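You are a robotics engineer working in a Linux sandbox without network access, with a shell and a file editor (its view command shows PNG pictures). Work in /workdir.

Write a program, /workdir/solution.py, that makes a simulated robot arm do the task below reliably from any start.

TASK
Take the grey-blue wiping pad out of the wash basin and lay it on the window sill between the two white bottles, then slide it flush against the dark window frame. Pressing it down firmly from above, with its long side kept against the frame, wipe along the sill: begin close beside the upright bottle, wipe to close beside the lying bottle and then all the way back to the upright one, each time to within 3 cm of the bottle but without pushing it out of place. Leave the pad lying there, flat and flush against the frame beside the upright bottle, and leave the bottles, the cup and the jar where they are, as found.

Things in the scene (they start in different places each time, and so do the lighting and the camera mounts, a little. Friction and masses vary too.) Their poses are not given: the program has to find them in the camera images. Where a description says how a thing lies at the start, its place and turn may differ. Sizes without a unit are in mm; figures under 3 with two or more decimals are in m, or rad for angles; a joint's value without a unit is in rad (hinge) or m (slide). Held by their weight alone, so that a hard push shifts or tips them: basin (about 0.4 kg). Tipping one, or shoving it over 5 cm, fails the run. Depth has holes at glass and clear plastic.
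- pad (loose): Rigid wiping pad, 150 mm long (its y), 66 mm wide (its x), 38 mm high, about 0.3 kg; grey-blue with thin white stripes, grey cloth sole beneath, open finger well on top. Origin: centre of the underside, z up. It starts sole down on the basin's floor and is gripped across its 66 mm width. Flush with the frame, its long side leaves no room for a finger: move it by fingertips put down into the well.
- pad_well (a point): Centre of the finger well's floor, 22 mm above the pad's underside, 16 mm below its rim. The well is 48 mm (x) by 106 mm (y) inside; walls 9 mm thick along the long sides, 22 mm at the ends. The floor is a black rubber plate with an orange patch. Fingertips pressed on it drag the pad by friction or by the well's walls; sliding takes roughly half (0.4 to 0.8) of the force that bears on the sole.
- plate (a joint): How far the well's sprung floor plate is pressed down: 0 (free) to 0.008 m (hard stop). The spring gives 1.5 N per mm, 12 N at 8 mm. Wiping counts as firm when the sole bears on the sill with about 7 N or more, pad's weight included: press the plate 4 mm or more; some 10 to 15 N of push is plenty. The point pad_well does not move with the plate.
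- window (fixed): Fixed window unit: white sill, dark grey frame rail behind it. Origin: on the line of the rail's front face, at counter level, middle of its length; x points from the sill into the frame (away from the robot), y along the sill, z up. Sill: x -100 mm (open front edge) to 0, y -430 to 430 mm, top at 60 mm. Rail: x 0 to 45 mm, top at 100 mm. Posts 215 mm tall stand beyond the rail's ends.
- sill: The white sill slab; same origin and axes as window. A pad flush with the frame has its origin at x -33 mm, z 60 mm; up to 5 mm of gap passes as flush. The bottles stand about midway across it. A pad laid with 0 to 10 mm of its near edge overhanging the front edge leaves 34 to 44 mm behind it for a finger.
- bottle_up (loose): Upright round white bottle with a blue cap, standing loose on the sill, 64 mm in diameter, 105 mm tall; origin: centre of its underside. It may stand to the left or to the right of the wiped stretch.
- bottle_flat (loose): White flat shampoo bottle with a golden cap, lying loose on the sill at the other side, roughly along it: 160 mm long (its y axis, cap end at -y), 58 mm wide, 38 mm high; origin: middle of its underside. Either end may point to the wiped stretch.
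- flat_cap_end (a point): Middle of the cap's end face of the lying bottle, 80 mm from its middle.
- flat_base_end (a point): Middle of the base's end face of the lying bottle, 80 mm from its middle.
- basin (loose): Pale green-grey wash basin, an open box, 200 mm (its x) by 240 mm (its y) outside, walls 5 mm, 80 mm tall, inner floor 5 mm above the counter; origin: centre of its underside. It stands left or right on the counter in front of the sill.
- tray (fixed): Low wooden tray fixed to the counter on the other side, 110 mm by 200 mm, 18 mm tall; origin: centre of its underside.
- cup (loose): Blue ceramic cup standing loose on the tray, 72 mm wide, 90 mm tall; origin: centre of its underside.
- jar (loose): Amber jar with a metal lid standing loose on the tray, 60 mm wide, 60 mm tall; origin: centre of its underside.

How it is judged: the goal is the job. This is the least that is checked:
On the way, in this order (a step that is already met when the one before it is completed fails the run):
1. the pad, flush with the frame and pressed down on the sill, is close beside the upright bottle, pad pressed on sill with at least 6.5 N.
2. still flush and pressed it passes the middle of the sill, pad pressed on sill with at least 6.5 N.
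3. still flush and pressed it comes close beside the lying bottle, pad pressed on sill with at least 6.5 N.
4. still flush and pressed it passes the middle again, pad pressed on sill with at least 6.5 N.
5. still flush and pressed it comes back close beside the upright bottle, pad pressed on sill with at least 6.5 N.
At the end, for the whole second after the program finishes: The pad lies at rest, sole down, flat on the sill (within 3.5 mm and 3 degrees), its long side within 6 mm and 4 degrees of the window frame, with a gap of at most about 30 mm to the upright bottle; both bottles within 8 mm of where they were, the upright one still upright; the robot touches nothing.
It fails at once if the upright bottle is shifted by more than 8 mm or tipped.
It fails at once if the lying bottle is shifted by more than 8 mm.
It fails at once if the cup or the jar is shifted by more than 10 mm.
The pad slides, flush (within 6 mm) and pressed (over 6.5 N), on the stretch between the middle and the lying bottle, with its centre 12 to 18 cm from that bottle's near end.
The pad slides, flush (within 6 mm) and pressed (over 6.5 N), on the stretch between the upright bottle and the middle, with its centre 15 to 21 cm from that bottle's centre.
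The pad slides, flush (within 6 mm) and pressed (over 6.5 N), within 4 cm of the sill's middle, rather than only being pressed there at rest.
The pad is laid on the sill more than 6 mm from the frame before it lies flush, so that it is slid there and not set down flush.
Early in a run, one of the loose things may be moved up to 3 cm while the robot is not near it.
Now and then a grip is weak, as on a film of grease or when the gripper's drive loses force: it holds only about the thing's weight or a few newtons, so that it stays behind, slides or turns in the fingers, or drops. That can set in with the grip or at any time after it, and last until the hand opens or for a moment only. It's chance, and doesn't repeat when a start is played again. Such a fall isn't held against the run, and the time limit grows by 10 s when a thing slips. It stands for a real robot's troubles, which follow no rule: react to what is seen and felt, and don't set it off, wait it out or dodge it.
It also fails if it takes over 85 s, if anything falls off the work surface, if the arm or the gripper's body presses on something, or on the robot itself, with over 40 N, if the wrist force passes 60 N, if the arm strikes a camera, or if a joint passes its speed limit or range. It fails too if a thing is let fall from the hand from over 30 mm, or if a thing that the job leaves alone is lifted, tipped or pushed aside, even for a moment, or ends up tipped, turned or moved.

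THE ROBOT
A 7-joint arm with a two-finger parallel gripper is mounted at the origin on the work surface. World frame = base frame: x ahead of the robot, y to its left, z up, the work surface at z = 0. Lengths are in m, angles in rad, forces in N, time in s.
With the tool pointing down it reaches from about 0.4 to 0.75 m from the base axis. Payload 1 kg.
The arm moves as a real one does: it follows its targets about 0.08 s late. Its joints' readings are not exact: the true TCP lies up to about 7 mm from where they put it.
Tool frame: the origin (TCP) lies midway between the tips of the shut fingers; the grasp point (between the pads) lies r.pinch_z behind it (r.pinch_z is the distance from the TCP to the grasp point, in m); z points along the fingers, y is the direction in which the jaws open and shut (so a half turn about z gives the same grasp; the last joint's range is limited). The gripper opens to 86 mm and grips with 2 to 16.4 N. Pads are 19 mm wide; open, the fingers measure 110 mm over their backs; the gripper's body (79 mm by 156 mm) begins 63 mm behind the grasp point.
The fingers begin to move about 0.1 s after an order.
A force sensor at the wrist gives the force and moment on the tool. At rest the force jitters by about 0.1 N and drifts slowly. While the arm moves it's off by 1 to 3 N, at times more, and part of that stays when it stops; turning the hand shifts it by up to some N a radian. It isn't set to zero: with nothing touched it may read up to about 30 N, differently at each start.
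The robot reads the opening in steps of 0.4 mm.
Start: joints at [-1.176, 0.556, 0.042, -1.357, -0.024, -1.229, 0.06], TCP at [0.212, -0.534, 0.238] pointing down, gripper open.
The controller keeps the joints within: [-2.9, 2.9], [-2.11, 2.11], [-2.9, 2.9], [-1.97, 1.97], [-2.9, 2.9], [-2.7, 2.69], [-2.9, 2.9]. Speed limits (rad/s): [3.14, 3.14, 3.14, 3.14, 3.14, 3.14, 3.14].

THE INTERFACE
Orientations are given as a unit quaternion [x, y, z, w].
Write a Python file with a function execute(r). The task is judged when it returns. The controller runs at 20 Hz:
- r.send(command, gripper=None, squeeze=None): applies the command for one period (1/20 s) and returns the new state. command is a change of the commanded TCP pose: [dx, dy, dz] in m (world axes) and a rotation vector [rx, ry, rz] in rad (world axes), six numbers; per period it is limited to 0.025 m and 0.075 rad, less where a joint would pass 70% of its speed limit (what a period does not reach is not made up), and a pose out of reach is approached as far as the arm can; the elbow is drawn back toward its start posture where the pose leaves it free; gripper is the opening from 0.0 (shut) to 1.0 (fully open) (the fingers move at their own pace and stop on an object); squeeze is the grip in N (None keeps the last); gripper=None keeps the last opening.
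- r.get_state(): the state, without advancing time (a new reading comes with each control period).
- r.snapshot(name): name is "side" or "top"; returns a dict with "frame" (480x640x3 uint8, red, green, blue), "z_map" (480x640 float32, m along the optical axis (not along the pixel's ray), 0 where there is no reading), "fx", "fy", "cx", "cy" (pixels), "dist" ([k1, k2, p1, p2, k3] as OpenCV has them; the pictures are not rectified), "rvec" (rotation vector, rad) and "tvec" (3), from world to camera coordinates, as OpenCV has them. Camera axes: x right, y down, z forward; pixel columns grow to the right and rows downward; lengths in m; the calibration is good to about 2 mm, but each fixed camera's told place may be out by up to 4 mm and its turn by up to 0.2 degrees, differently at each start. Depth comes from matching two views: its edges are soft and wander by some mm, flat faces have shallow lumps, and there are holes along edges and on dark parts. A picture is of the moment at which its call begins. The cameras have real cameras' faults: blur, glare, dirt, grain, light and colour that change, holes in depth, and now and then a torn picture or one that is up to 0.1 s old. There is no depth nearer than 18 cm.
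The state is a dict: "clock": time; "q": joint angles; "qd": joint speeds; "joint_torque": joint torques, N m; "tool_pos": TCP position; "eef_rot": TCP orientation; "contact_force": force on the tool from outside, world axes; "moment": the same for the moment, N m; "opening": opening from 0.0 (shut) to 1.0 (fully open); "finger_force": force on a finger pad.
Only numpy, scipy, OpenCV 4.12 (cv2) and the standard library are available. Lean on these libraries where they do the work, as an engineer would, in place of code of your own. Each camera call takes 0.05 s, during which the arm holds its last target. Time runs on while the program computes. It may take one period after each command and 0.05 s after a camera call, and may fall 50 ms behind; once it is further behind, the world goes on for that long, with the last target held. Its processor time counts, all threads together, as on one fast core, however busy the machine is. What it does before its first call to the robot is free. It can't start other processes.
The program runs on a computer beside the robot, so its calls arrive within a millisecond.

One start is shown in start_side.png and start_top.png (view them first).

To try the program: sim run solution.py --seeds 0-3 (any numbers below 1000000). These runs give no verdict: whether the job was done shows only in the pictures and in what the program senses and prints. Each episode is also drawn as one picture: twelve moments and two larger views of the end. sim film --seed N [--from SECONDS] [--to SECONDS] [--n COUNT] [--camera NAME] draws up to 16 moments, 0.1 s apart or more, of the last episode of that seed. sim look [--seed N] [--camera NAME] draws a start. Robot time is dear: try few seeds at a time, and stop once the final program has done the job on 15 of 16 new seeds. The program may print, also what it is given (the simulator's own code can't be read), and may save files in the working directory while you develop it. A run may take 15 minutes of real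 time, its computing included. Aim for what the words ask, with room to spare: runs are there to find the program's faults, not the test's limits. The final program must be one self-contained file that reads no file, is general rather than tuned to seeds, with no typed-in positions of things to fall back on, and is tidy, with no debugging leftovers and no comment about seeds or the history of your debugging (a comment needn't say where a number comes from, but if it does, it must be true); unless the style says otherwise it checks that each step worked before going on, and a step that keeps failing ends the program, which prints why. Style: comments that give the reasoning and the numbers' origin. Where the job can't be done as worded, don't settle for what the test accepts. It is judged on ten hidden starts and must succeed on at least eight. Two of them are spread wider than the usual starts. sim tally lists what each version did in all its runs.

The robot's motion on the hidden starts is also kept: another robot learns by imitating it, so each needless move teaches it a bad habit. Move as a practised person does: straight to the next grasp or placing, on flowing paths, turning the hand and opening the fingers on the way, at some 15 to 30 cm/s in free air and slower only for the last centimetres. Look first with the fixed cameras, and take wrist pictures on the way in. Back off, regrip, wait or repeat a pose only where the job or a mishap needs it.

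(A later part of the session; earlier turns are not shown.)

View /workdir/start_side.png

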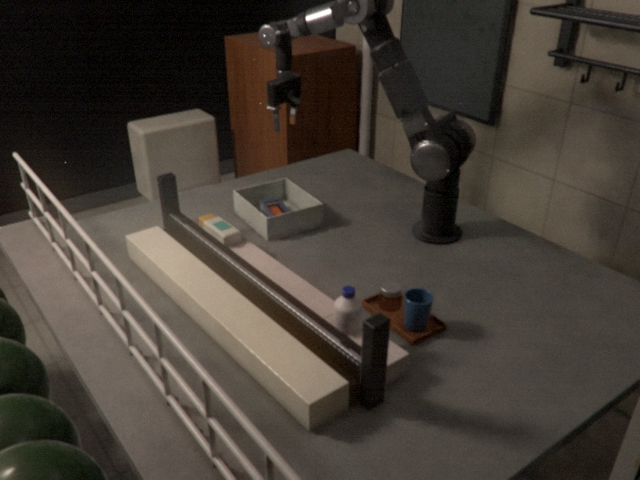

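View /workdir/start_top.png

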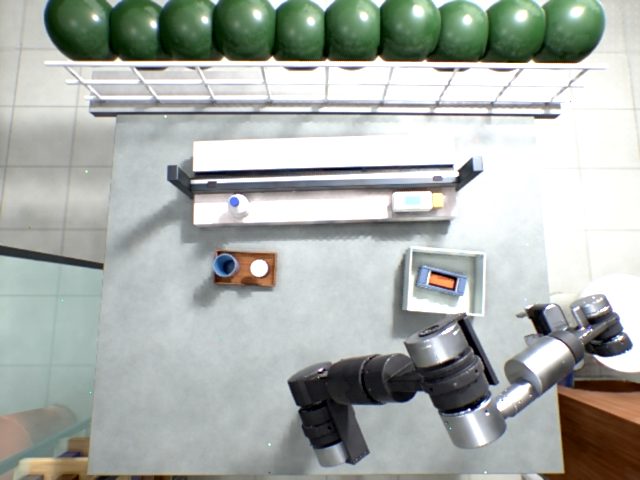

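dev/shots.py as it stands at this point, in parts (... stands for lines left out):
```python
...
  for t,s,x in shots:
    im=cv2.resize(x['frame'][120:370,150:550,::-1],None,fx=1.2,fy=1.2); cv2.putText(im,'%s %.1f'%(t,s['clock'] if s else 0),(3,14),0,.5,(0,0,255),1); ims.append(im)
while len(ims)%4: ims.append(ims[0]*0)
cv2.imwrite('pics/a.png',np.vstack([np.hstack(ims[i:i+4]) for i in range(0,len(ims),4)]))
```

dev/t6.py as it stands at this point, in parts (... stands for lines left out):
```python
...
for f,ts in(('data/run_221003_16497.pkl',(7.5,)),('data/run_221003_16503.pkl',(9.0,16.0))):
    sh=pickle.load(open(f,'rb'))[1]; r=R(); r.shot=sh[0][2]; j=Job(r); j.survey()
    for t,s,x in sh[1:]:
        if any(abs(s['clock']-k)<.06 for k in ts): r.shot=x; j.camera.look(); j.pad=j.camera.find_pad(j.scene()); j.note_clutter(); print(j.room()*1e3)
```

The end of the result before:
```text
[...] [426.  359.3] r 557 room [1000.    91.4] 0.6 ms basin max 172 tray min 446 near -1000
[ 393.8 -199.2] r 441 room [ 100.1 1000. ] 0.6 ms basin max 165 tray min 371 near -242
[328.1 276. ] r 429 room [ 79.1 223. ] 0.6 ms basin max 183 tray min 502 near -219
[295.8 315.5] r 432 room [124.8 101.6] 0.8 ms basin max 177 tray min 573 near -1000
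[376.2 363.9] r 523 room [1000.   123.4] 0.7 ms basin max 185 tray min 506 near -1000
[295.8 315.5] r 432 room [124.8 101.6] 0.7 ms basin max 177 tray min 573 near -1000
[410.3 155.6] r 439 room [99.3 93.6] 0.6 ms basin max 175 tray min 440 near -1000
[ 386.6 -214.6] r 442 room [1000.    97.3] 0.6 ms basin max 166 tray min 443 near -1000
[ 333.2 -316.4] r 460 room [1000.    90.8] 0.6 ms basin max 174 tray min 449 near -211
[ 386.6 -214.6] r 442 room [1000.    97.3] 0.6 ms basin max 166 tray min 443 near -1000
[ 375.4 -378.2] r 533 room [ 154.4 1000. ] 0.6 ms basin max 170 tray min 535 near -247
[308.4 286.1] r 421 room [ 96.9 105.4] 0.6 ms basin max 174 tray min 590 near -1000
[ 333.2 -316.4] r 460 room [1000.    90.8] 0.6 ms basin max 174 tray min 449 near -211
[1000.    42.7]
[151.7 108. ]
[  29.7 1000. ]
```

```bash
cd /workdir; cat > dev/t7.py <<'E'
from common import *
import sys,time; sys.path.insert(0,'.')
from solution import *
np.set_printoptions(linewidth=250,precision=2,suppress=True)
class R:
    def snapshot(s,n): return s.shot
    def get_state(s): return load(0)['s']
BASIN=(box(SILL,.1,.12,(0,.005)),box(SILL,(.095,.1),.12,(0,.08)),box(SILL,(-.1,-.095),.12,(0,.08)),box(SILL,.1,(.115,.12),(0,.08)),box(SILL,.1,(-.12,-.115),(0,.08)))
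X=[load(i)['top'][0] for i in range(12)]; ims=[]
for x in X:
    r=R(); r.shot=x; j=Job(r); j.survey(); c=j.camera
    p=c.points(.03,.09); p=p[(np.linalg.norm((p-j.pad.pos)[:,:2],axis=1)<.2)&(j.window.local(p)[:,0]<-.108)]; p=p[~c.near_arm(p)]
    (cx,cy),(w,h),a=cv2.minAreaRect(np.float32(p[:,:2])); yaw=np.radians(a)+(np.pi/2 if w>h else 0)
    g=Thing(BASIN,np.r_[cx,cy,0],turn(yaw)); t=time.time(); b=c.fit(g,[j.window,j.pad]); t=time.time()-t
    b2=c.fit(replace(b,pos=b.pos+[.02,.02,0]),[j.window,j.pad])
    print(w,h,(b.pos-g.pos)*1e3,np.degrees(b.yaw-g.yaw).round(1),b.seen.round(2),b.match.round(2),round(t,3),'shifted',(b2.pos-b.pos)*1e3,b2.match.round(2))
    uv=c.project(b.corners(0)); o=(uv.mean(0)-55).astype(int); cr=np.s_[o[1]:o[1]+110,o[0]:o[0]+110]
    im=cv2.resize(np.vstack([x['frame'][cr][...,::-1],col(c.xyz[2][cr])]),None,fx=3,fy=3,interpolation=cv2.INTER_CUBIC)
    cv2.polylines(im,[((uv[[1,3,7,5]]-o+.5)*3).astype(np.int32)],True,(0,0,255)); ims.append(im)
cv2.imwrite('pics/a.png',np.vstack([np.hstack(ims[:6]),np.hstack(ims[6:])]))
E
python3 dev/t7.py
```

View /workdir/pics/a.png

```text
Traceback (most recent call last):
  File "/workdir/dev/t7.py", line 13, in <module>
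    (cx,cy),(w,h),a=cv2.minAreaRect(np.float32(p[:,:2])); yaw=np.radians(a)+(np.pi/2 if w>h else 0)
                    ~~~~~~~~~~~~~~~^^^^^^^^^^^^^^^^^^^^^
cv2.error: OpenCV(4.12.0) /io/opencv/modules/imgproc/src/convhull.cpp:143: error: (-215:Assertion failed) total >= 0 && (depth == CV_32F || depth == CV_32S) in function 'convexHull'
```

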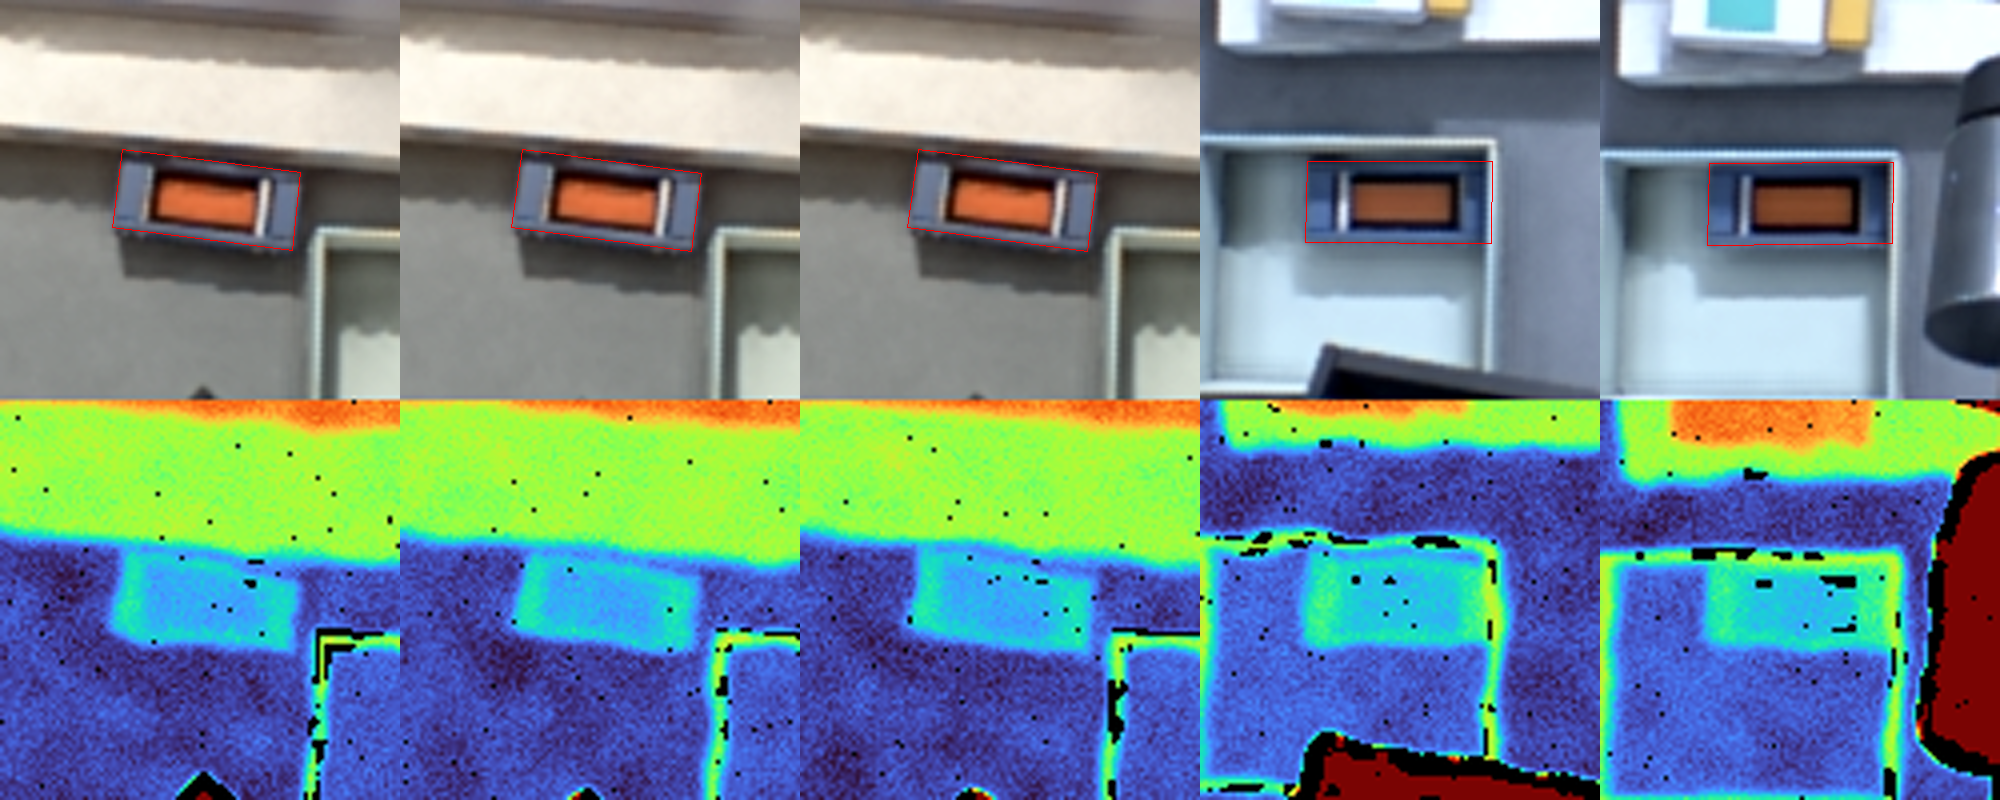

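```bash
cd /workdir; sed -i 's/np.float32(p\[:,:2\])/np.ascontiguousarray(p[:,:2])/' dev/t7.py; python3 dev/t7.py
```

View /workdir/pics/a.png

```text
0.26512181758880615 0.21327342092990875 [-3.57 11.47  0.  ] 1.2 0.86 0.79 0.042 shifted [-0.14 -0.24  0.  ] 0.79
0.21671730279922485 0.255388081073761 [-4.96  4.73  0.  ] 0.1 0.88 0.78 0.044 shifted [-0.01  0.03  0.  ] 0.79
0.21828316152095795 0.26382341980934143 [ -2.9  -10.54   0.  ] 0.8 0.91 0.84 0.039 shifted [-0.02 -0.04  0.  ] 0.84
0.26390257477760315 0.2200293093919754 [-2.63 10.18  0.  ] -0.0 0.84 0.9 0.046 shifted [0.02 0.02 0.  ] 0.9
0.21468567848205566 0.2625229060649872 [-3.54  9.93  0.  ] 0.0 0.85 0.85 0.027 shifted [ 0.46 -0.24  0.  ] 0.88
0.2590625584125519 0.21669134497642517 [-2.55 -7.22  0.  ] -0.3 0.87 0.8 0.041 shifted [-0.04 -0.09  0.  ] 0.8
0.20918391644954681 0.25589776039123535 [-4.43  7.31  0.  ] -0.6 0.87 0.8 0.024 shifted [0.22 0.07 0.  ] 0.8
0.26334336400032043 0.21362517774105072 [-5.11  8.14  0.  ] -0.3 0.89 0.84 0.038 shifted [-0.36 -0.34  0.  ] 0.85
0.21408547461032867 0.2645854651927948 [-2.91 -9.27  0.  ] 0.4 0.85 0.85 0.038 shifted [-0.07  0.11  0.  ] 0.85
0.26406028866767883 0.2169112265110016 [-4.14 -7.13  0.  ] 1.9 0.93 0.83 0.038 shifted [-0.07  0.05  0.  ] 0.83
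0.21244245767593384 0.2607205808162689 [-3.51  6.75  0.  ] 0.8 0.82 0.88 0.049 shifted [0.01 0.   0.  ] 0.89
0.26064586639404297 0.214803546667099 [-1.54 -6.38  0.  ] -0.9 0.9 0.83 0.048 shifted [0.21 0.26 0.  ] 0.84
```

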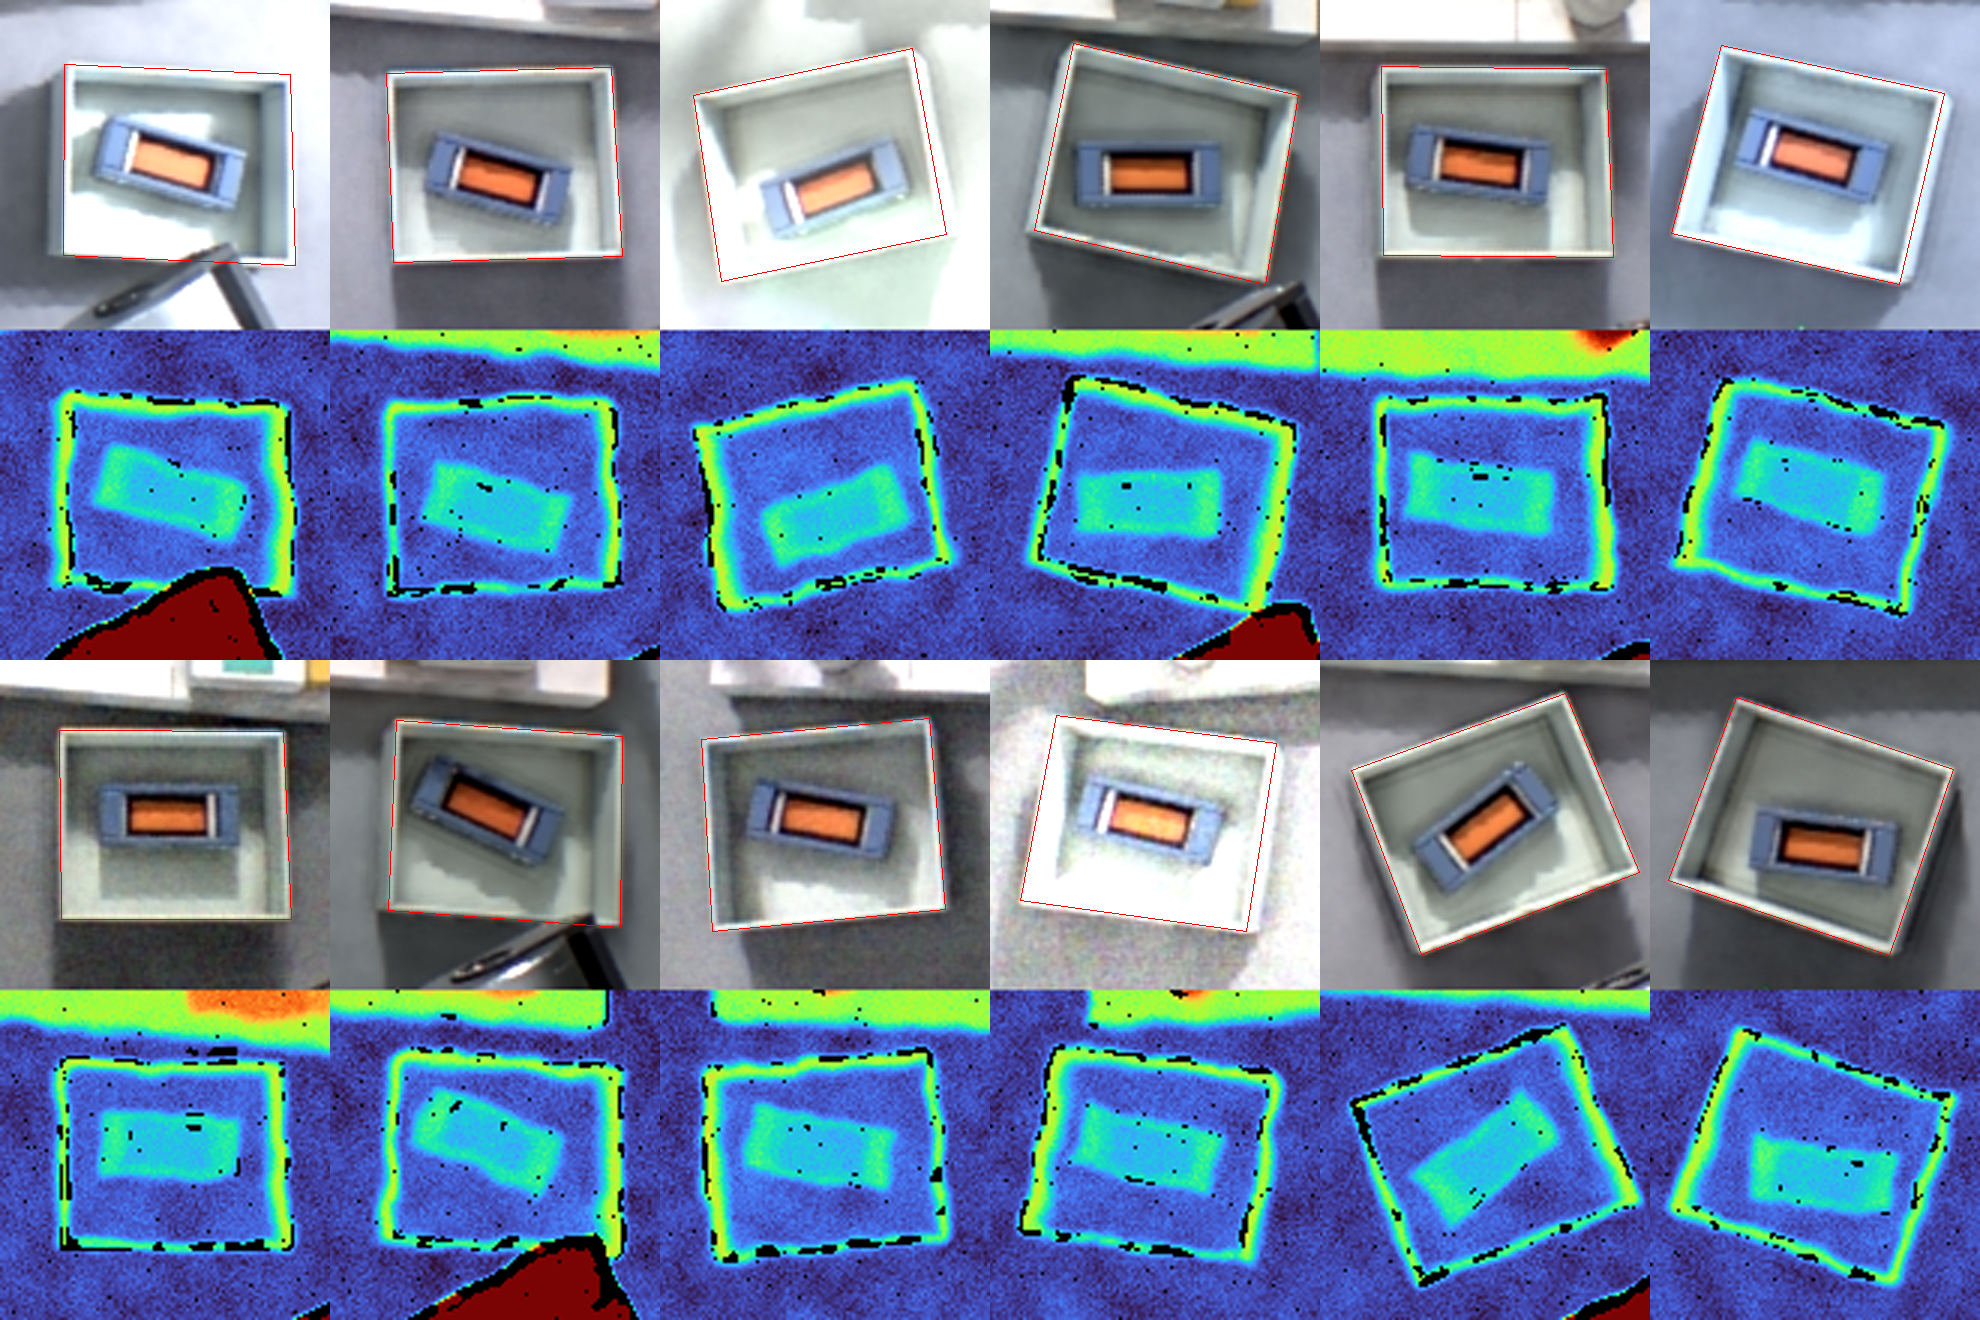

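```bash
cd /workdir/dev; python3 - <<'E'
from ed import *
rep("FLOOR, SILL, RAIL, WHITE, SLATE, BLACK, ORANGE, BLUE, GOLD, TEAL = range(10)","FLOOR, SILL, RAIL, PALE, WHITE, SLATE, BLACK, ORANGE, BLUE, GOLD, TEAL = range(11)")
rep("BASIN_FLOOR, BASIN_RIM = 0.005, 0.080","BASIN_HALF_W, BASIN_HALF_L, BASIN_WALL, BASIN_RIM = 0.100, 0.120, 0.005, 0.080")
rep("UPRIGHT_RADIUS, LYING_HALF_L = 0.032, 0.080","UPRIGHT_RADIUS, LYING_HALF_W, LYING_HALF_L = 0.032, 0.029, 0.080")
rep("else BASIN_FLOOR","else BASIN_WALL")
rep('''# Outer sizes are the task's;''','''def walls(paint, half_w, half_l, side, end, top):
    """Four walls standing inside a rectangle, side and end being their thicknesses."""
    return (box(paint, (half_w - side, half_w), half_l, (0, top)),
            box(paint, (-half_w, side - half_w), half_l, (0, top)),
            box(paint, half_w, (half_l - end, half_l), (0, top)),
            box(paint, half_w, (-half_l, end - half_l), (0, top)))


# Outer sizes are the task's;''')
between("       box(SLATE, (0.024","UPRIGHT = (",'''       *walls(SLATE, PAD_HALF_W, PAD_HALF_L, 0.009, 0.022, PAD_H))
BASIN = (box(PALE, BASIN_HALF_W, BASIN_HALF_L, (0, BASIN_WALL)),
         *walls(PALE, BASIN_HALF_W, BASIN_HALF_L, BASIN_WALL, BASIN_WALL, BASIN_RIM))
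''')
rep("box(WHITE, 0.028,","box(WHITE, LYING_HALF_W,")
rep('''        return self.seen >= share and self.match >= 0.72
''','''        # Depth is poor on the steep, thin parts of everything but the pad.
        return self.seen >= share and self.match >= (0.72 if self.solids is PAD else 0.6)

    def outline(self, half_w, half_l, z):
        """Points 5 mm apart around a rectangle in its own frame."""
        xs, ys = np.arange(-half_w, half_w, 0.005), np.arange(-half_l, half_l, 0.005)
        return self.world([[x, k * half_l, z] for x in xs for k in (-1, 1)]
                          + [[k * half_w, y, z] for y in ys for k in (-1, 1)])
''')
rep("if window.seen < 0.4 or window.match < 0.6:   # the bottles cover part of it","if not window.found(0.4):")
between("    def near_arm","    def crop","")
rep('''    def pad_candidates(self):''','''    def things_on_counter(self, window, low):
        """Points higher than low before the sill, leaving out the arm and its smeared edge."""
        x, y, z = self.xyz
        arm = cv2.dilate(np.uint8(z > 0.18), np.ones((13, 13))) > 0
        points = self.xyz[:, (z > low) & ~arm & (x > 0.15) & (abs(y) < 0.6)].T
        return points[window.local(points)[:, 0] < -SILL_DEPTH - 0.008]

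    def find_basin(self, window, pad):
        """Its walls are what stands around the pad; none is over 0.2 m from it."""
        points = self.things_on_counter(window, 0.03)[:, :2]
        centre, size, degrees = cv2.minAreaRect(points[np.linalg.norm(points - pad.pos[:2], axis=1) < 0.2])
        yaw = np.radians(degrees + 90 * (size[0] > size[1]))
        return self.fit(Thing(BASIN, np.r_[centre, 0], turn(yaw)), [window, pad])

    def pad_candidates(self):''')
rep('''self.attempt("finding things", self.survey)''','''self.attempt("finding things", self.survey)''')
between("    def survey","    def scene",'''    def survey(self):
        camera = self.camera
        camera.look()
        self.window = camera.find_window()
        self.upright, self.lying = camera.find_bottles(self.window)
        self.side = np.sign(self.along(self.upright.pos) - self.along(self.lying.pos))
        self.pad = self.search_pad()
        self.basin = camera.find_basin(self.window, self.pad)
        points = camera.things_on_counter(self.window, 0.05)
        outside = (abs(self.basin.local(points)[:, :2]) > np.add([BASIN_HALF_W, BASIN_HALF_L], 0.03)).any(1)
        self.cup_and_jar = points[outside][::3]

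    def search_pad(self):
        """Find the pad in the latest picture, or else with the arm out of the way."""
        arm, camera = self.arm, self.camera
        pad = camera.find_pad(self.scene())
        if pad is None:
            # Swing well aside, higher than the bottles and on a circle clear of the posts.
            bearing = np.arctan2(arm.pose[1], arm.pose[0])
            swing = -0.6 if bearing > -0.3 else max(0.6, -bearing)
            aside = np.r_[turn(bearing + swing) @ [0.48, 0, 0.23], arm.pose[3] + swing, 0, 0]
            raised = at_height(arm.pose, max(arm.pose[2], 0.21))
            arm.follow([(raised, FAST, 0.03), *around_base(raised, aside), (aside, FAST, 0)])
            for _ in range(TRIES):
                camera.look()
                pad = camera.find_pad(self.scene())
                if pad:
                    return pad
            raise Failure("the pad is nowhere to be seen lying with its well upward")
        return pad

''')
between("    def note_clutter","    def track(","")
between("    def find_pad_again","    # ---- From the basin",'''    def find_pad_again(self):
        self.camera.look()
        self.pad = self.track(self.pad, self.scene(), 0.25) or self.search_pad()
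        self.track_basin()

''')
rep('''    def track_lying(self):''','''    def track_basin(self):
        self.basin = self.track(self.basin, [self.window, self.pad], 0.25) or self.basin

    def track_lying(self):''')
between("    def room(self)","    def drag_clear",'''    def room(self):
        """The free distance from the pad's middle toward its +x and its -x."""
        pad = self.pad
        sill = replace(self.window, pos=self.window.world([-SILL_DEPTH / 2, 0, 0]))
        lane = pad.local(np.r_[self.basin.outline(BASIN_HALF_W, BASIN_HALF_L, BASIN_RIM),
                               self.basin.outline(BASIN_HALF_W - BASIN_WALL, BASIN_HALF_L - BASIN_WALL, BASIN_RIM),
                               sill.outline(SILL_DEPTH / 2, SILL_HALF, SILL_Z),
                               self.window.outline(0, SILL_HALF, RAIL_Z), self.cup_and_jar])
        lane = lane[(abs(lane[:, 1]) < 0.015) & (lane[:, 2] > GRIP_HEIGHT), 0]
        # Bottles stand as high as the gripper's body, which overhangs the fingers.
        bottles = pad.local(self.bottle_outlines())
        bottles = bottles[abs(bottles[:, 1]) < 0.06, 0]
        lane = np.r_[lane, bottles - np.sign(bottles) * np.minimum(abs(bottles) - 0.001, 0.035)]
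        return np.array([np.min(side[side > 0], initial=1.0) for side in (lane, -lane)])

    def bottle_outlines(self):
        ring = [turn(a)[:, 0] * UPRIGHT_RADIUS for a in np.linspace(0, 2 * np.pi, 24)]
        return np.r_[self.upright.world(ring), self.lying.outline(LYING_HALF_W, LYING_HALF_L, 0)]

''')
rep('''        self.note_clutter()
        if shifted and min(self.room()) < FINGER_ROOM:
            raise Setback("the pad has been moved against a wall")
''','''        self.track_basin()
        if min(self.room()) < FINGER_ROOM - 0.004:
            raise Setback("there is no room for a finger beside the pad")
''')
between("        on_tray =","        obstacles =","")
rep("on_tray[::5]","self.cup_and_jar")
rep("near = window.local(self.clutter)","near = window.local(self.basin.outline(BASIN_HALF_W, BASIN_HALF_L, 0))")
rep("FINGER_ROOM = 0.049      # pad's middle to a wall: half the pad, a finger and 4 mm","FINGER_ROOM = 0.055      # pad's middle to a wall: half the pad, a finger and 2 x 5 mm")
rep("self.room() - FINGER_THICK,","self.room() - FINGER_THICK - 0.005,")
rep("min(self.room()) > 0.056","min(self.room()) > FINGER_ROOM + 0.005")
save()
E
cd ..; sed -i "s/job.basin_spot/job.pad0/; s/id(LYING):'ly'/id(LYING):'ly',id(BASIN):'basin'/" dev/wrap.py dev/mkdrop.sh
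sed -i "s/^    job.track=track/    job.track=track; sv=job.survey\n    def survey(): sv(); job.pad0=job.pad.pos\n    job.survey=survey/" dev/wrap.py
sed -i "s/d=np.linalg.norm(j.clutter.*/L=j.window.local(j.basin.outline(.1,.12,0)); m=abs(L[:,1]-j.beside_upright(LAY_GAP))<.03/; s/'basin max.*min()),/len(j.cup_and_jar),j.basin.match,/; s/j.note_clutter()/j.track_basin()/" dev/t6.py; python3 dev/t6.py; sed -n '/^class Arm/,$p' solution.py
```

```text
[ 374.2 -383.4] r 536 room [101.   88.2] 0.9 ms 125 0.7874432677760969 near -1000
[ 381.6 -179.9] r 422 room [ 81.9 108.6] 0.9 ms 103 0.7821350762527233 near -1000
[330.6 369.1] r 496 room [116.5  71.8] 0.7 ms 130 0.8386605783866058 near -1000
[ 398.2 -295.3] r 496 room [ 86.9 103.6] 0.9 ms 122 0.9036237471087124 near -1000
[ 430.9 -263. ] r 505 room [95.5 93. ] 0.8 ms 146 0.8503521126760564 near -133
[361.1 342.3] r 498 room [103.2  85.5] 0.8 ms 109 0.7965517241379311 near -1000
[ 418.  -182.3] r 456 room [109.4  80.4] 0.8 ms 117 0.7954545454545454 near -1000
[ 394.9 -330.5] r 515 room [115.5  76.9] 0.8 ms 114 0.8435534591194969 near -1000
[396.5 253.3] r 471 room [105.2  84.9] 0.8 ms 126 0.8521478521478522 near -241
[426.  359.3] r 557 room [100.   88.2] 0.9 ms 103 0.8323840520748577 near -1000
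[ 393.8 -199.2] r 441 room [96.2 94.3] 0.9 ms 132 0.8844221105527639 near -1000
[328.1 276. ] r 429 room [ 74.8 113.5] 0.8 ms 124 0.827115559599636 near -209
[295.8 315.5] r 432 room [107.1  92.3] 0.8 ms 118 0.7729957805907173 near -1000
[376.2 363.9] r 523 room [ 66.8 121.8] 0.8 ms 109 0.8345323741007195 near -1000
[295.8 315.5] r 432 room [107.1  92.3] 0.8 ms 118 0.7729957805907173 near -1000
[410.3 155.6] r 439 room [98.2 91. ] 0.8 ms 80 0.8848484848484849 near -1000
[ 386.6 -214.6] r 442 room [103.2  96. ] 0.8 ms 127 0.8428720083246618 near -1000
[ 333.2 -316.4] r 460 room [102.1  86.7] 0.9 ms 117 0.7435897435897436 near -1000
[ 386.6 -214.6] r 442 room [103.2  96. ] 0.8 ms 127 0.8428720083246618 near -1000
[ 375.4 -378.2] r 533 room [99.  89.6] 0.8 ms 120 0.8484848484848485 near -1000
[308.4 286.1] r 421 room [93.5 95.8] 0.8 ms 132 0.8005698005698005 near -1000
[ 333.2 -316.4] r 460 room [102.1  86.7] 0.8 ms 117 0.7435897435897436 near -1000
[1000.    42.3]
[145.5  44.3]
[ 32.9 156.8]
class Arm:
    """Turns absolute hand poses into the controller's increments."""

    def __init__(self, r):
        self.r, self.states = r, [r.get_state()]
        rot = (Rotation.from_quat(self.state["eef_rot"]) * DOWN.inv()).as_matrix()
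        self.pose = np.r_[hand_pose(self.tcp, rot, 0)[:4], 0, 0]
        self.rot = attitude(self.pose)
        self.expected = self.tcp.copy()
        self.speed, self.jaw_order = 0.0, JAW_MAX

    @property
    def state(self):
        return self.states[-1]

    @property
    def tcp(self):
        pos = self.state["tool_pos"]
        return pos + REACH_ERROR * np.r_[pos[:2], 0] / np.hypot(*pos[:2])

    @property
    def jaw(self):
        return self.state["opening"] * JAW_MAX

    def force(self, periods=1, key="contact_force"):
        """The sensor's median over the last periods."""
        return np.median([state[key] for state in self.states[-periods:]], 0)

    def jolt(self, key="contact_force"):
        """The sensor's change against the last 0.7 s, which is free of its drift."""
        return self.state[key] - self.force(14, key)

    def lever(self):
        """Where along the jaws' axis the tool has just been touched from below."""
        force, moment = Rotation.from_quat(self.state["eef_rot"]).inv().apply([self.jolt(), self.jolt("moment")])
        return (moment[0] + SENSOR_TO_TCP * force[1]) / min(force[2], -1.0)

    def step(self, pose, jaw=None, free=False):
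        """Command a pose for one period.

        In free air the offset between command and arm (sag, clipped steps) is
        trimmed away, allowing for the arm's lag.
        """
        shift = pose[:3] - self.pose[:3]
        if free:
            shift = shift + 0.1 * (self.expected - self.tcp)
        rot, clock = attitude(pose), self.state["clock"]
        if jaw is not None:
            self.jaw_order = jaw
        self.states.append(self.r.send(np.r_[shift, (rot * self.rot.inv()).as_rotvec()],
                                       self.jaw_order / JAW_MAX, GRIP_MAX))
        elapsed = self.state["clock"] - clock
        self.expected += (self.pose[:3] - self.expected) * (1 - np.exp(-(elapsed - DT) / 0.085))
        self.expected += (pose[:3] - self.expected) * (1 - np.exp(-DT / 0.085))
        self.pose, self.rot = pose.copy(), rot

    def follow(self, legs, jaw=None, until=None):
        """Follow a path; True if until() cut it short, the speed being kept."""
        times, poses, speeds = plan(self.pose, legs, self.speed)
        for t in np.arange(DT, times[-1] + DT, DT):
            self.speed = np.interp(t, times, speeds, right=0)
            self.step(np.array([np.interp(t, times, column) for column in poses.T]), jaw, free=True)
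            if until and until():
                return True
        self.speed = 0.0
        return False

    def halt(self, back_off=0.0):
        """Stop where the arm is, not where its command has run ahead to."""
        self.speed = 0.0
        self.step(np.r_[self.tcp + [0, 0, back_off], self.pose[3:]])

    def set_jaw(self, jaw, done):
        """Move the fingers until done(); False if that takes over 0.7 s."""
        for _ in range(14):
            self.step(self.pose, jaw)
            if done():
                return True
        return False


def around_base(start, end):
    """Legs from one pose to another, bowed out where the line nears the base."""
    line = start + np.linspace(0, 1, 5)[1:-1, None] * (end - start)
    radii = np.hypot(line[:, 0], line[:, 1])
    nearest = min(0.43, np.hypot(*end[:2]))
    if radii.min() >= nearest - 0.01:
        return []
    line[:, :2] *= np.maximum(nearest / radii, 1)[:, None]
    return [(pose, FAST, 0.11) for pose in line]


# ================================== The job ===================================
class Job:
    def __init__(self, r):
        self.arm, self.camera = Arm(r), Camera(r)
        # Where the camera would see the TCP less where the joints put it. Their
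        # errors leave some mm in each run; it is learnt by touch and sight.
        self.hand_error = np.zeros(3)

    def run(self):
        self.attempt("finding things", self.survey)
        self.attempt("laying the pad on the sill", self.bring_pad, self.recover)
        self.attempt("wiping", self.wipe, self.recover)

    @staticmethod
    def attempt(name, step, mend=None):
        for n in range(TRIES):
            try:
                if n and mend:
                    mend()
                return step()
            except Setback as setback:
                print(f"{name}: {setback}")
        raise Failure(f"{name} failed {TRIES} times")

    # ---- Knowing where things are ----
    def survey(self):
        camera = self.camera
        camera.look()
        self.window = camera.find_window()
        self.upright, self.lying = camera.find_bottles(self.window)
        self.side = np.sign(self.along(self.upright.pos) - self.along(self.lying.pos))
        self.pad = self.search_pad()
        self.basin = camera.find_basin(self.window, self.pad)
        points = camera.things_on_counter(self.window, 0.05)
        outside = (abs(self.basin.local(points)[:, :2]) > np.add([BASIN_HALF_W, BASIN_HALF_L], 0.03)).any(1)
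        self.cup_and_jar = points[outside][::3]

    def search_pad(self):
        """Find the pad in the latest picture, or else with the arm out of the way."""
        arm, camera = self.arm, self.camera
        pad = camera.find_pad(self.scene())
        if pad is None:
            # Swing well aside, higher than the bottles and on a circle clear of the posts.
            bearing = np.arctan2(arm.pose[1], arm.pose[0])
            swing = -0.6 if bearing > -0.3 else max(0.6, -bearing)
            aside = np.r_[turn(bearing + swing) @ [0.48, 0, 0.23], arm.pose[3] + swing, 0, 0]
            raised = at_height(arm.pose, max(arm.pose[2], 0.21))
            arm.follow([(raised, FAST, 0.03), *around_base(raised, aside), (aside, FAST, 0)])
            for _ in range(TRIES):
                camera.look()
                pad = camera.find_pad(self.scene())
                if pad:
                    return pad
            raise Failure("the pad is nowhere to be seen lying with its well upward")
        return pad

    def scene(self):
        return [self.window, self.upright, self.lying]

    def along(self, point):
        return self.window.local(point)[1]

    def track(self, guess, scene, share, free=(0, 1, 5)):
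        """The thing refitted in the latest picture, or None if it is not seen.

        A picture may be torn or old, so a jump must show in a second one too.
        """
        thing = self.camera.fit(guess, scene, free)
        if thing.seen >= share and (not thing.found(share) or np.linalg.norm(thing.pos - guess.pos) > 0.008):
            self.camera.look()
            thing = self.camera.fit(thing if thing.found(share) else guess, scene, free)
        return thing if thing.found(share) else None

    def track_upright(self):
        self.upright = self.track(self.upright, [self.window, self.pad], 0.4, (0, 1)) or self.upright

    def track_basin(self):
        self.basin = self.track(self.basin, [self.window, self.pad], 0.25) or self.basin

    def track_lying(self):
        self.lying = self.track(self.lying, [self.window, self.pad], 0.4) or self.lying

    def beside_upright(self, gap):
        """Where along the sill the pad's centre is at this gap from the bottle."""
        return self.along(self.upright.pos) - self.side * (UPRIGHT_RADIUS + gap + PAD_HALF_L)

    def beside_lying(self, gap):
        ends = [self.side * self.along(self.lying.world([0, y, 0])) for y in (-LYING_HALF_L, LYING_HALF_L)]
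        return self.side * (max(ends) + gap + PAD_HALF_L)

    def pad_is_laid(self):
        across, along, z = self.window.local(self.pad.pos)
        low, high = sorted([self.beside_upright(0), self.beside_lying(0)])
        return (abs(z - SILL_Z) < 0.008 and self.pad.tilt < 0.1 and low < along < high
                and -SILL_DEPTH + 0.012 < across < 0
                and abs(wrap(self.pad.yaw - self.window.yaw, np.pi)) < 0.5)

    def recover(self):
        """After a setback: let go, rise, and find the pad again."""
        arm = self.arm
        arm.halt()
        if arm.jaw_order == 0:
            arm.set_jaw(JAW_MAX, lambda: arm.state["finger_force"] < 0.5)
        arm.follow([(np.r_[arm.pose[:2], max(arm.pose[2], 0.14), arm.pose[3], 0, 0], FAST, 0)])
        self.find_pad_again()

    def find_pad_again(self):
        self.camera.look()
        self.pad = self.track(self.pad, self.scene(), 0.25) or self.search_pad()
        self.track_basin()

    # ---- From the basin to the sill ----
    def bring_pad(self):
        if self.pad_is_laid():
            return
        if min(self.room()) < FINGER_ROOM:
            self.drag_clear()
        self.reach_for_pad()
        self.lay_pad(*self.grip_pad())

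    def room(self):
        """The free distance from the pad's middle toward its +x and its -x."""
        pad = self.pad
        sill = replace(self.window, pos=self.window.world([-SILL_DEPTH / 2, 0, 0]))
        lane = pad.local(np.r_[self.basin.outline(BASIN_HALF_W, BASIN_HALF_L, BASIN_RIM),
                               self.basin.outline(BASIN_HALF_W - BASIN_WALL, BASIN_HALF_L - BASIN_WALL, BASIN_RIM),
                               sill.outline(SILL_DEPTH / 2, SILL_HALF, SILL_Z),
                               self.window.outline(0, SILL_HALF, RAIL_Z), self.cup_and_jar])
        lane = lane[(abs(lane[:, 1]) < 0.015) & (lane[:, 2] > GRIP_HEIGHT), 0]
        # Bottles stand as high as the gripper's body, which overhangs the fingers.
        bottles = pad.local(self.bottle_outlines())
        bottles = bottles[abs(bottles[:, 1]) < 0.06, 0]
        lane = np.r_[lane, bottles - np.sign(bottles) * np.minimum(abs(bottles) - 0.001, 0.035)]
        return np.array([np.min(side[side > 0], initial=1.0) for side in (lane, -lane)])

    def bottle_outlines(self):
        ring = [turn(a)[:, 0] * UPRIGHT_RADIUS for a in np.linspace(0, 2 * np.pi, 24)]
        return np.r_[self.upright.world(ring), self.lying.outline(LYING_HALF_W, LYING_HALF_L, 0)]

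    def drag_clear(self):
        """The pad lies too near a wall for a finger: pull it away by its well."""
        print("The pad lies against a wall; dragging it clear.")
        arm, room = self.arm, self.room()
        away = turn(self.pad.yaw)[:, 0] * np.sign(room[0] - room[1])
        distance = min(0.075, room.mean()) - room.min()
        self.hover_over_well()
        self.dip_into_well()
        play = 0.024 - 0.019 / 2   # half the well's width less half a finger's
        end = moved(arm.pose, away * (distance + play))
        arm.follow([(end, 0.07, 0)], until=lambda: np.linalg.norm(arm.jolt()) > 10)
        arm.follow([(moved(arm.pose, [0, 0, 0.05] - 0.004 * away), FAST, 0.02), (at_height(end, 0.14), FAST, 0)])
        self.pad = replace(self.pad, pos=self.pad.pos + away * distance)
        self.find_pad_again()

    def grasp(self):
        """The hand's pose and opening for gripping the pad across its middle."""
        pad = self.pad
        # Of the two equal grasps take the one that twists the last joint less.
        bearing = np.arctan2(pad.pos[1], pad.pos[0])
        yaw = bearing + wrap(pad.yaw + np.pi / 2 - bearing, np.pi)
        if abs(wrap(yaw - bearing, np.pi)) > 1.2:   # a toss-up: take the shorter turn
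            yaw = self.arm.pose[3] + wrap(yaw - self.arm.pose[3], np.pi)
            yaw = bearing + wrap(yaw - bearing, 2 * np.pi)
        pose = hand_pose(pad.world([0, 0, GRIP_HEIGHT]) - self.hand_error, pad.rot @ turn(yaw - pad.yaw), yaw)
        # Leaning lowers one end of the gripper's body toward the basin's rim.
        dip = abs(attitude(pose).apply([0, 1, 0]) @ pad.rot[:, 2]) * BODY_HALF
        pose = moved(pose, pad.rot[:, 2] * min(0.6 * dip, 0.010))
        # A finger that would graze a wall keeps closer to the pad.
        ahead, behind = np.clip(self.room() - FINGER_THICK - 0.005, PAD_HALF_W + 0.005, JAW_MAX / 2)
        return moved(pose, pad.rot[:, 0] * (ahead - behind) / 2), ahead + behind

    def reach_for_pad(self):
        """One flowing move down around the pad, with a last look on the way."""
        arm = self.arm

        def way(start_height):
            pose, jaw = self.grasp()
            up = self.pad.rot[:, 2]
            top = PAD_H - self.pad.local(pose[:3])[2]
            # Slow at the height of the pad's top, where a finger could land on it.
            # A wall close by calls for the same care from its rim on.
            legs = [(moved(pose, (top + 0.008) * up), 0.17 if min(self.room()) > FINGER_ROOM + 0.005 else 0.06, 0),
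                    (moved(pose, (top - 0.008) * up), 0.045, 0), (pose, 0.08, 0)]
            legs = [leg for leg in legs if start_height or leg[0][2] < arm.pose[2]]
            if start_height:
                over = moved(pose, start_height * up)
                legs = around_base(arm.pose, over) + [(over, FAST, 0.3 * start_height)] + legs
            return legs, jaw

        def height():
            return self.pad.local(arm.tcp)[2]

        # The pad or the basin may be moved until the hand is near, so look once
< truncated lines 311-324 >
....follow(*way(start_height), until=lambda: np.linalg.norm(arm.jolt()) > 6):
                return
            # The moment tells which finger has landed. On the pad, the hand must
            # go that finger's way; higher up it is a wall, so the other way.
            lever, on_pad = arm.lever(), height() < PAD_H + 0.012
            finger = np.sign(lever) * (arm.rot * DOWN).apply([0, 1, 0])
            arm.halt(0.006)
            if not 0.02 < abs(lever) < 0.065:
                break
            print("A finger landed on", "the pad; stepping aside." if on_pad else "a wall; stepping aside.")
            sidestep = np.r_[finger[:2], 0] * (0.008 if on_pad else -0.005)
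            self.hand_error = self.hand_error - sidestep
            arm.follow([(moved(arm.pose, sidestep), 0.06, 0)])
            start_height = 0
        raise Setback("the hand met something on the way down")

    def holds_pad(self):
        return -0.006 < self.arm.jaw - 2 * PAD_HALF_W < 0.004   # any wider may include a wall

    def grip_pad(self):
        """Close; returns the pad's rotation in the hand and its offset from the TCP."""
        arm = self.arm
        for _ in range(2):
            if arm.set_jaw(0, lambda: arm.state["finger_force"] > 0.7 * GRIP_MAX) or not self.holds_pad():
                break
            print("The grip is weak; gripping again.")
            arm.set_jaw(0.080, lambda: arm.jaw > 0.076)
        if not self.holds_pad():
            raise Setback("the fingers have no hold on the pad")
        # The jaws square the pad up and centre it across; its pitch stays.
        hand = arm.rot.as_matrix()
        across = hand[:, 1] * np.sign(hand[:, 1] @ self.pad.rot[:, 0])
        up = np.cross(across, self.pad.rot[:, 1])
        up /= np.linalg.norm(up)
        rot = np.c_[across, np.cross(up, across), up]
        height = self.pad.local(arm.tcp)[2]
        # Seeing it in the hand shows how far camera and joint readings disagree.
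        self.camera.look()
        self.pad = Thing(PAD, arm.tcp + self.hand_error - height * up, rot)
        self.pad = self.track(self.pad, self.scene(), 0.15, (0, 1)) or self.pad
        offset = self.pad.pos - arm.tcp + height * up
        if abs(offset @ rot[:, 1]) > 0.02:
            raise Setback("the pad is gripped far from its middle")
        self.hand_error = np.r_[across[:2], 0] * (offset @ across)
        self.track_upright()
        return hand.T @ rot, offset, height

    def carry_route(self, start, end):
        """Legs of the shortest curve that keeps the pad off the bottles, cup and jar.

        It stays 30 mm to their side, so that even a dropped pad misses them.
        """
        obstacles = cKDTree(np.r_[self.bottle_outlines(), self.cup_and_jar][:, :2])
        # Quadratic curves: the straight one, and others drawn toward points
        # over and before the sill.
        pulls = np.tile((start + end) / 2, (46, 1))
        pulls[1:, :2] = self.window.world([[x, y, 0] for x in np.linspace(-0.27, -0.07, 5)
                                           for y in np.linspace(-0.24, 0.24, 9)])[:, :2]
        u = np.linspace(0, 1, 13)[:, None]
        curves = (1 - u) ** 2 * start + 2 * u * (1 - u) * pulls[:, None] + u ** 2 * end
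        # Three discs of radius 47 mm cover the pad; its length is the tool's x.
        length = np.stack([np.cos(curves[..., 3]), np.sin(curves[..., 3])], -1)
        room = np.min([obstacles.query(curves[..., :2] + k * length)[0] for k in (-0.042, 0, 0.042)], 0) - 0.047
        cost = (np.linalg.norm(np.diff(curves[..., :2], axis=1), axis=2).sum(1)
                + 3 * np.maximum(0.03 - room, 0).sum(1))
        best = cost.argmin()
        return [(pose, FAST, 0.05) for pose in curves[best, 3:-1:3]] if best else []

    def lay_pad(self, grip, offset, height):
        arm, window = self.arm, self.window
        along = self.beside_upright(LAY_GAP)
        # Just over the front edge, unless the basin crowds the near finger:
        # then midway between it and the frame.
        near = window.local(self.basin.outline(BASIN_HALF_W, BASIN_HALF_L, 0))
        across = np.max(near[abs(near[:, 1] - along) < 0.03, 0], initial=-0.136) / 2
        # The pad is symmetric, so it may lie either way round.
        yaw = self.pad.yaw + wrap(window.yaw - self.pad.yaw, np.pi)
        laid = Thing(PAD, window.world([across, along, SILL_Z]), turn(yaw))
        pose = hand_pose(laid.world([0, 0, height]) - offset, laid.rot @ grip.T, arm.pose[3])
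        lifted = at_height(arm.pose, max(CARRY_Z + height, arm.pose[2] + 0.04))
        over = at_height(pose, CARRY_Z + height - 0.01)
        legs = [(lifted, FAST, 0.035), *self.carry_route(lifted, over), (over, FAST, 0.035),
                (moved(pose, [0, 0, 0.007]), 0.10, 0), (moved(pose, [0, 0, -0.015]), 0.025, 0)]

        def above_place():
            return np.linalg.norm(arm.tcp[:2] - pose[:2]) < 0.012

        def event():
            if above_place():
                return not self.holds_pad() or arm.jolt()[2] > 4.5
            return not self.holds_pad() or (arm.tcp[2] > BASIN_RIM and np.linalg.norm(arm.jolt()) > 9)

        stopped = arm.follow(legs, until=event)
        if not self.holds_pad():
            raise Setback("the pad slipped out of the fingers")
        if not (stopped and above_place()):
            self.set_down()
            raise Setback("the pad did not reach the sill")
        arm.halt()
        # Open just clear of the pad: the frame is close behind the far finger.
        arm.set_jaw(0.078, lambda: arm.jaw > 0.074)
        self.pad = laid

    def set_down(self):
        """Lower the held pad on to whatever is below, so that it need not fall."""
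        arm = self.arm
        arm.halt()
        arm.follow([(at_height(arm.pose, 0.01), 0.05, 0)],
                   until=lambda: arm.jolt()[2] > 4.5 or not self.holds_pad())

    # ---- On the sill ----
    def wipe(self):
        self.bring_pad()
        self.hover_over_well()
        self.confirm_laid()
        self.dip_into_well()
        # Spread before touching the plate, while the pad still slides easily.
        if not self.arm.set_jaw(JAW_MAX, lambda: self.arm.jaw > JAW_MAX - 0.012):
            raise Setback("the fingers cannot spread in the well")
        wiper = Wiper(self.arm, self.window)
        try:
            wiper.press()
            self.see_pad_under_hand(wiper)
            wiper.slide(self.beside_upright(END_GAP), to_frame=True)
            self.close_up(wiper, self.beside_upright, self.side)
            self.track_lying()
            wiper.slide(self.beside_lying(END_GAP))
            self.close_up(wiper, self.beside_lying, -self.side)
            self.track_upright()
            wiper.slide(self.beside_upright(END_GAP))
            self.close_up(wiper, self.beside_upright, self.side)
        finally:
            wiper.let_go()
        self.check_result()

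    def over_well(self, height):
        """The hand at a height above the pad's sole, with the jaws along the pad."""
        return np.r_[self.pad.pos - self.hand_error + [0, 0, height], wrap(self.pad.yaw, np.pi), 0, 0]

    def hover_over_well(self):
        """Rise clear and turn the jaws along the pad; ends just short, still moving."""
        arm = self.arm
        # Above the pad and the basin's rim, whichever is higher.
        clear = max(self.pad.pos[2] + PAD_H, BASIN_RIM) + 0.006
        hover = self.over_well(clear + 0.012 - self.pad.pos[2])
        if arm.tcp[2] < clear:
            arm.follow([(at_height(arm.pose, hover[2]), FAST, 0.012), (hover, FAST, 0)],
                       until=lambda: arm.tcp[2] > clear)
        # Coming from high up, keep above the bottles until over the pad.
        high = at_height(hover, arm.pose[2])
        legs = around_base(arm.pose, high) + [(high, FAST, 0.03)] if arm.pose[2] > hover[2] + 0.01 else []
        arm.follow(legs + [(hover, FAST, 0)], WELL_JAW,
                   until=lambda: np.linalg.norm((arm.pose - hover) * METRIC) < 0.04)

    def dip_into_well(self):
        """Lower the fingertips to 6 mm above the plate."""
        arm = self.arm
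        legs = [(self.over_well(PAD_H + 0.018), FAST, 0.01), (self.over_well(PAD_H + 0.006), 0.10, 0),
                (self.over_well(PLATE_Z + 0.006), 0.06, 0)]
        if arm.follow(legs, WELL_JAW, until=lambda: arm.jolt()[2] > 5):
            raise Setback("a finger landed on the well's rim")

    def confirm_laid(self):
        """Check the pad's place, as far as it shows beside the arm."""
        self.camera.look()
        if self.camera.fit(self.pad, self.scene(), (0, 1)).seen < 0.1:
            return
        pad = self.track(self.pad, self.scene(), 0.07)
        if pad is None:
            raise Setback("the pad does not lie where it was put")
        # One end alone gives its turn to some 3 degrees; the jaws did better.
        if abs(wrap(pad.yaw - self.pad.yaw, np.pi)) < 0.1:
            pad = self.camera.fit(replace(pad, rot=self.pad.rot), self.scene(), (0, 1))
        self.pad = pad
        self.track_upright()
        if not self.pad_is_laid():
            raise Setback("the pad does not lie between the bottles")

    def see_pad_under_hand(self, wiper):
        """Refit the pad from its ends, which show beside the arm; True if they do."""
        self.camera.look()
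        guess = Thing(PAD, self.window.world([*wiper.pad_place(), SILL_Z]), turn(self.arm.pose[3]))
        pad = self.track(guess, self.scene(), 0.07, (0, 1))
        self.pad = pad or guess
        wiper.offset += self.window.local(self.pad.pos)[:2] - wiper.pad_place()
        return pad is not None

    def close_up(self, wiper, beside, direction):
        """At a stroke's end, check by sight that the pad is flush and close to the bottle."""
        for _ in range(TRIES):
            seen = self.see_pad_under_hand(wiper)
            across, along = wiper.pad_place()
            off_frame = seen and across < -PAD_HALF_W - 0.006
            if not off_frame and direction * (beside(0) - along) < END_GAP + 0.007:
                return
            wiper.slide(beside(END_GAP), to_frame=off_frame)
        raise Setback("the pad does not come flush and close to the bottle")

    def check_result(self):
        self.camera.look()
        self.pad = self.track(self.pad, self.scene(), 0.07, (0, 1)) or self.pad
        across, along, _ = self.window.local(self.pad.pos)
        to_frame, to_bottle = -PAD_HALF_W - across, self.side * (self.beside_upright(0) - along)
        report = f"{1000 * to_frame:.0f} mm from the frame and {1000 * to_bottle:.0f} mm from the upright bottle"
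        if to_frame > 0.006 or to_bottle > 0.028:
            raise Setback(f"the pad was left {report}")
        print(f"Done: the pad lies {report}.")


class Wiper:
    """Slides the pad with the fingers in its well, working in the window's frame.

    The arm gives about 1 mm per N sideways and a quarter of that upward
    (measured), so forces are steered through the command's position, and the
    pad's progress is read from the measured TCP, not from the command.
    """

    def __init__(self, arm, window):
        self.arm, self.window = arm, window
        self.zero = arm.force(8)
        self.offset = np.zeros(2)   # the pad as the camera sees it, less the TCP

    def force(self):
        return (self.arm.force() - self.zero) @ self.window.rot

    def pad_place(self):
        return self.window.local(self.arm.tcp)[:2] + self.offset

    def shift(self, across, along, yaw=0.0):
        """One period of sliding; the height keeps the push at PRESS."""
        force = self.force()
        rise = np.clip(0.00008 * (force[2] - PRESS), -0.001, 0.001)
        self.arm.step(self.arm.pose + np.r_[self.window.rot @ [across, along, rise], yaw, 0, 0])

    def press(self):
        """Down at 4 cm/s; the arm's lag adds the last newtons."""
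        while self.force()[2] < PRESS - 5:
            if self.arm.tcp[2] < SILL_Z + PLATE_Z - 0.018:
                raise Setback("there is no plate under the fingers")
            self.arm.step(moved(self.arm.pose, [0, 0, -0.04 * DT]))
        if self.arm.tcp[2] > SILL_Z + PLATE_Z + 0.005:
            raise Setback("the fingers press on the well's rim")
        self.shift(0, 0)

    def slide(self, goal, to_frame=False):
        """Slide until the pad's centre is at goal along the sill, and against the frame."""
        direction = np.sign(goal - self.pad_place()[1])
        speed, trail, light = 0.0, [], 0
        for _ in range(200):
            across, along = self.pad_place()
            left = direction * (goal - along)
            if left < 0.0015 and not to_frame:
                return
            if to_frame:
                left -= 0.003   # it creeps on by this much as the push on the frame eases
            # Brake at 0.3 m/s^2 to the goal, counting the way that lag will add.
            braking = np.sqrt(2 * 0.3 * max(left - 0.11 * speed, 0))
            speed = min(speed + 0.5 * DT, WIPE_SPEED, max(braking, 0.015)) if left >= 0.0015 else 0.0
            yaw = np.clip(self.window.yaw - self.arm.pose[3], -0.04, 0.04)
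            if to_frame:
                # At the frame the hand stalls while the command runs on.
                gap = -PAD_HALF_W - across
                push = 0.06 * DT if gap > 0.008 else 0.035 * DT
                trail.append(across)
                if gap < 0.008 and len(trail) > 6 and across - trail[-4] < 0.0018 and -self.force()[0] > SIDE_PUSH:
                    to_frame, goal = False, goal - 0.003 * direction
            else:
                push = np.clip(0.00012 * (SIDE_PUSH + self.force()[0]), -0.001, 0.001)
            self.shift(push, direction * speed * DT, yaw)
            if np.linalg.norm(self.force()) > 35:
                raise Setback("the pad is stuck")
            light = light + 1 if self.force()[2] < 5 else 0
            if light > 5:
                raise Setback("the push on the pad was lost")
        raise Setback("the pad does not follow the fingers")

    def let_go(self):
        """Lift the fingers out without moving the pad.

        The arm is unwound along the sill first, or it would flick the pad on as
        the push fades. It keeps leaning on the frame until it is off the plate.
        """
        arm = self.arm
        for _ in range(6):
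            drag = self.force()[1]
            if abs(drag) < 1.2:
                break
            self.shift(0, np.clip(0.0005 * drag, -0.004, 0.004))
        speed, top = 0.0, SILL_Z + PAD_H + 0.045
        while arm.pose[2] < top:
            on_plate = self.force()[2] > 1.5 and arm.tcp[2] < SILL_Z + PLATE_Z + 0.004
            braking = np.sqrt(2 * ACCEL * (top - arm.pose[2]))
            speed = min(speed + ACCEL * DT, 0.05 if on_plate else FAST, max(braking, 0.03))
            arm.step(moved(arm.pose, [0, 0, speed * DT]), None if on_plate else 0.07)


def execute(r):
    try:
        Job(r).run()
    except Failure as failure:
        print(f"Stopped: {failure}.")
```

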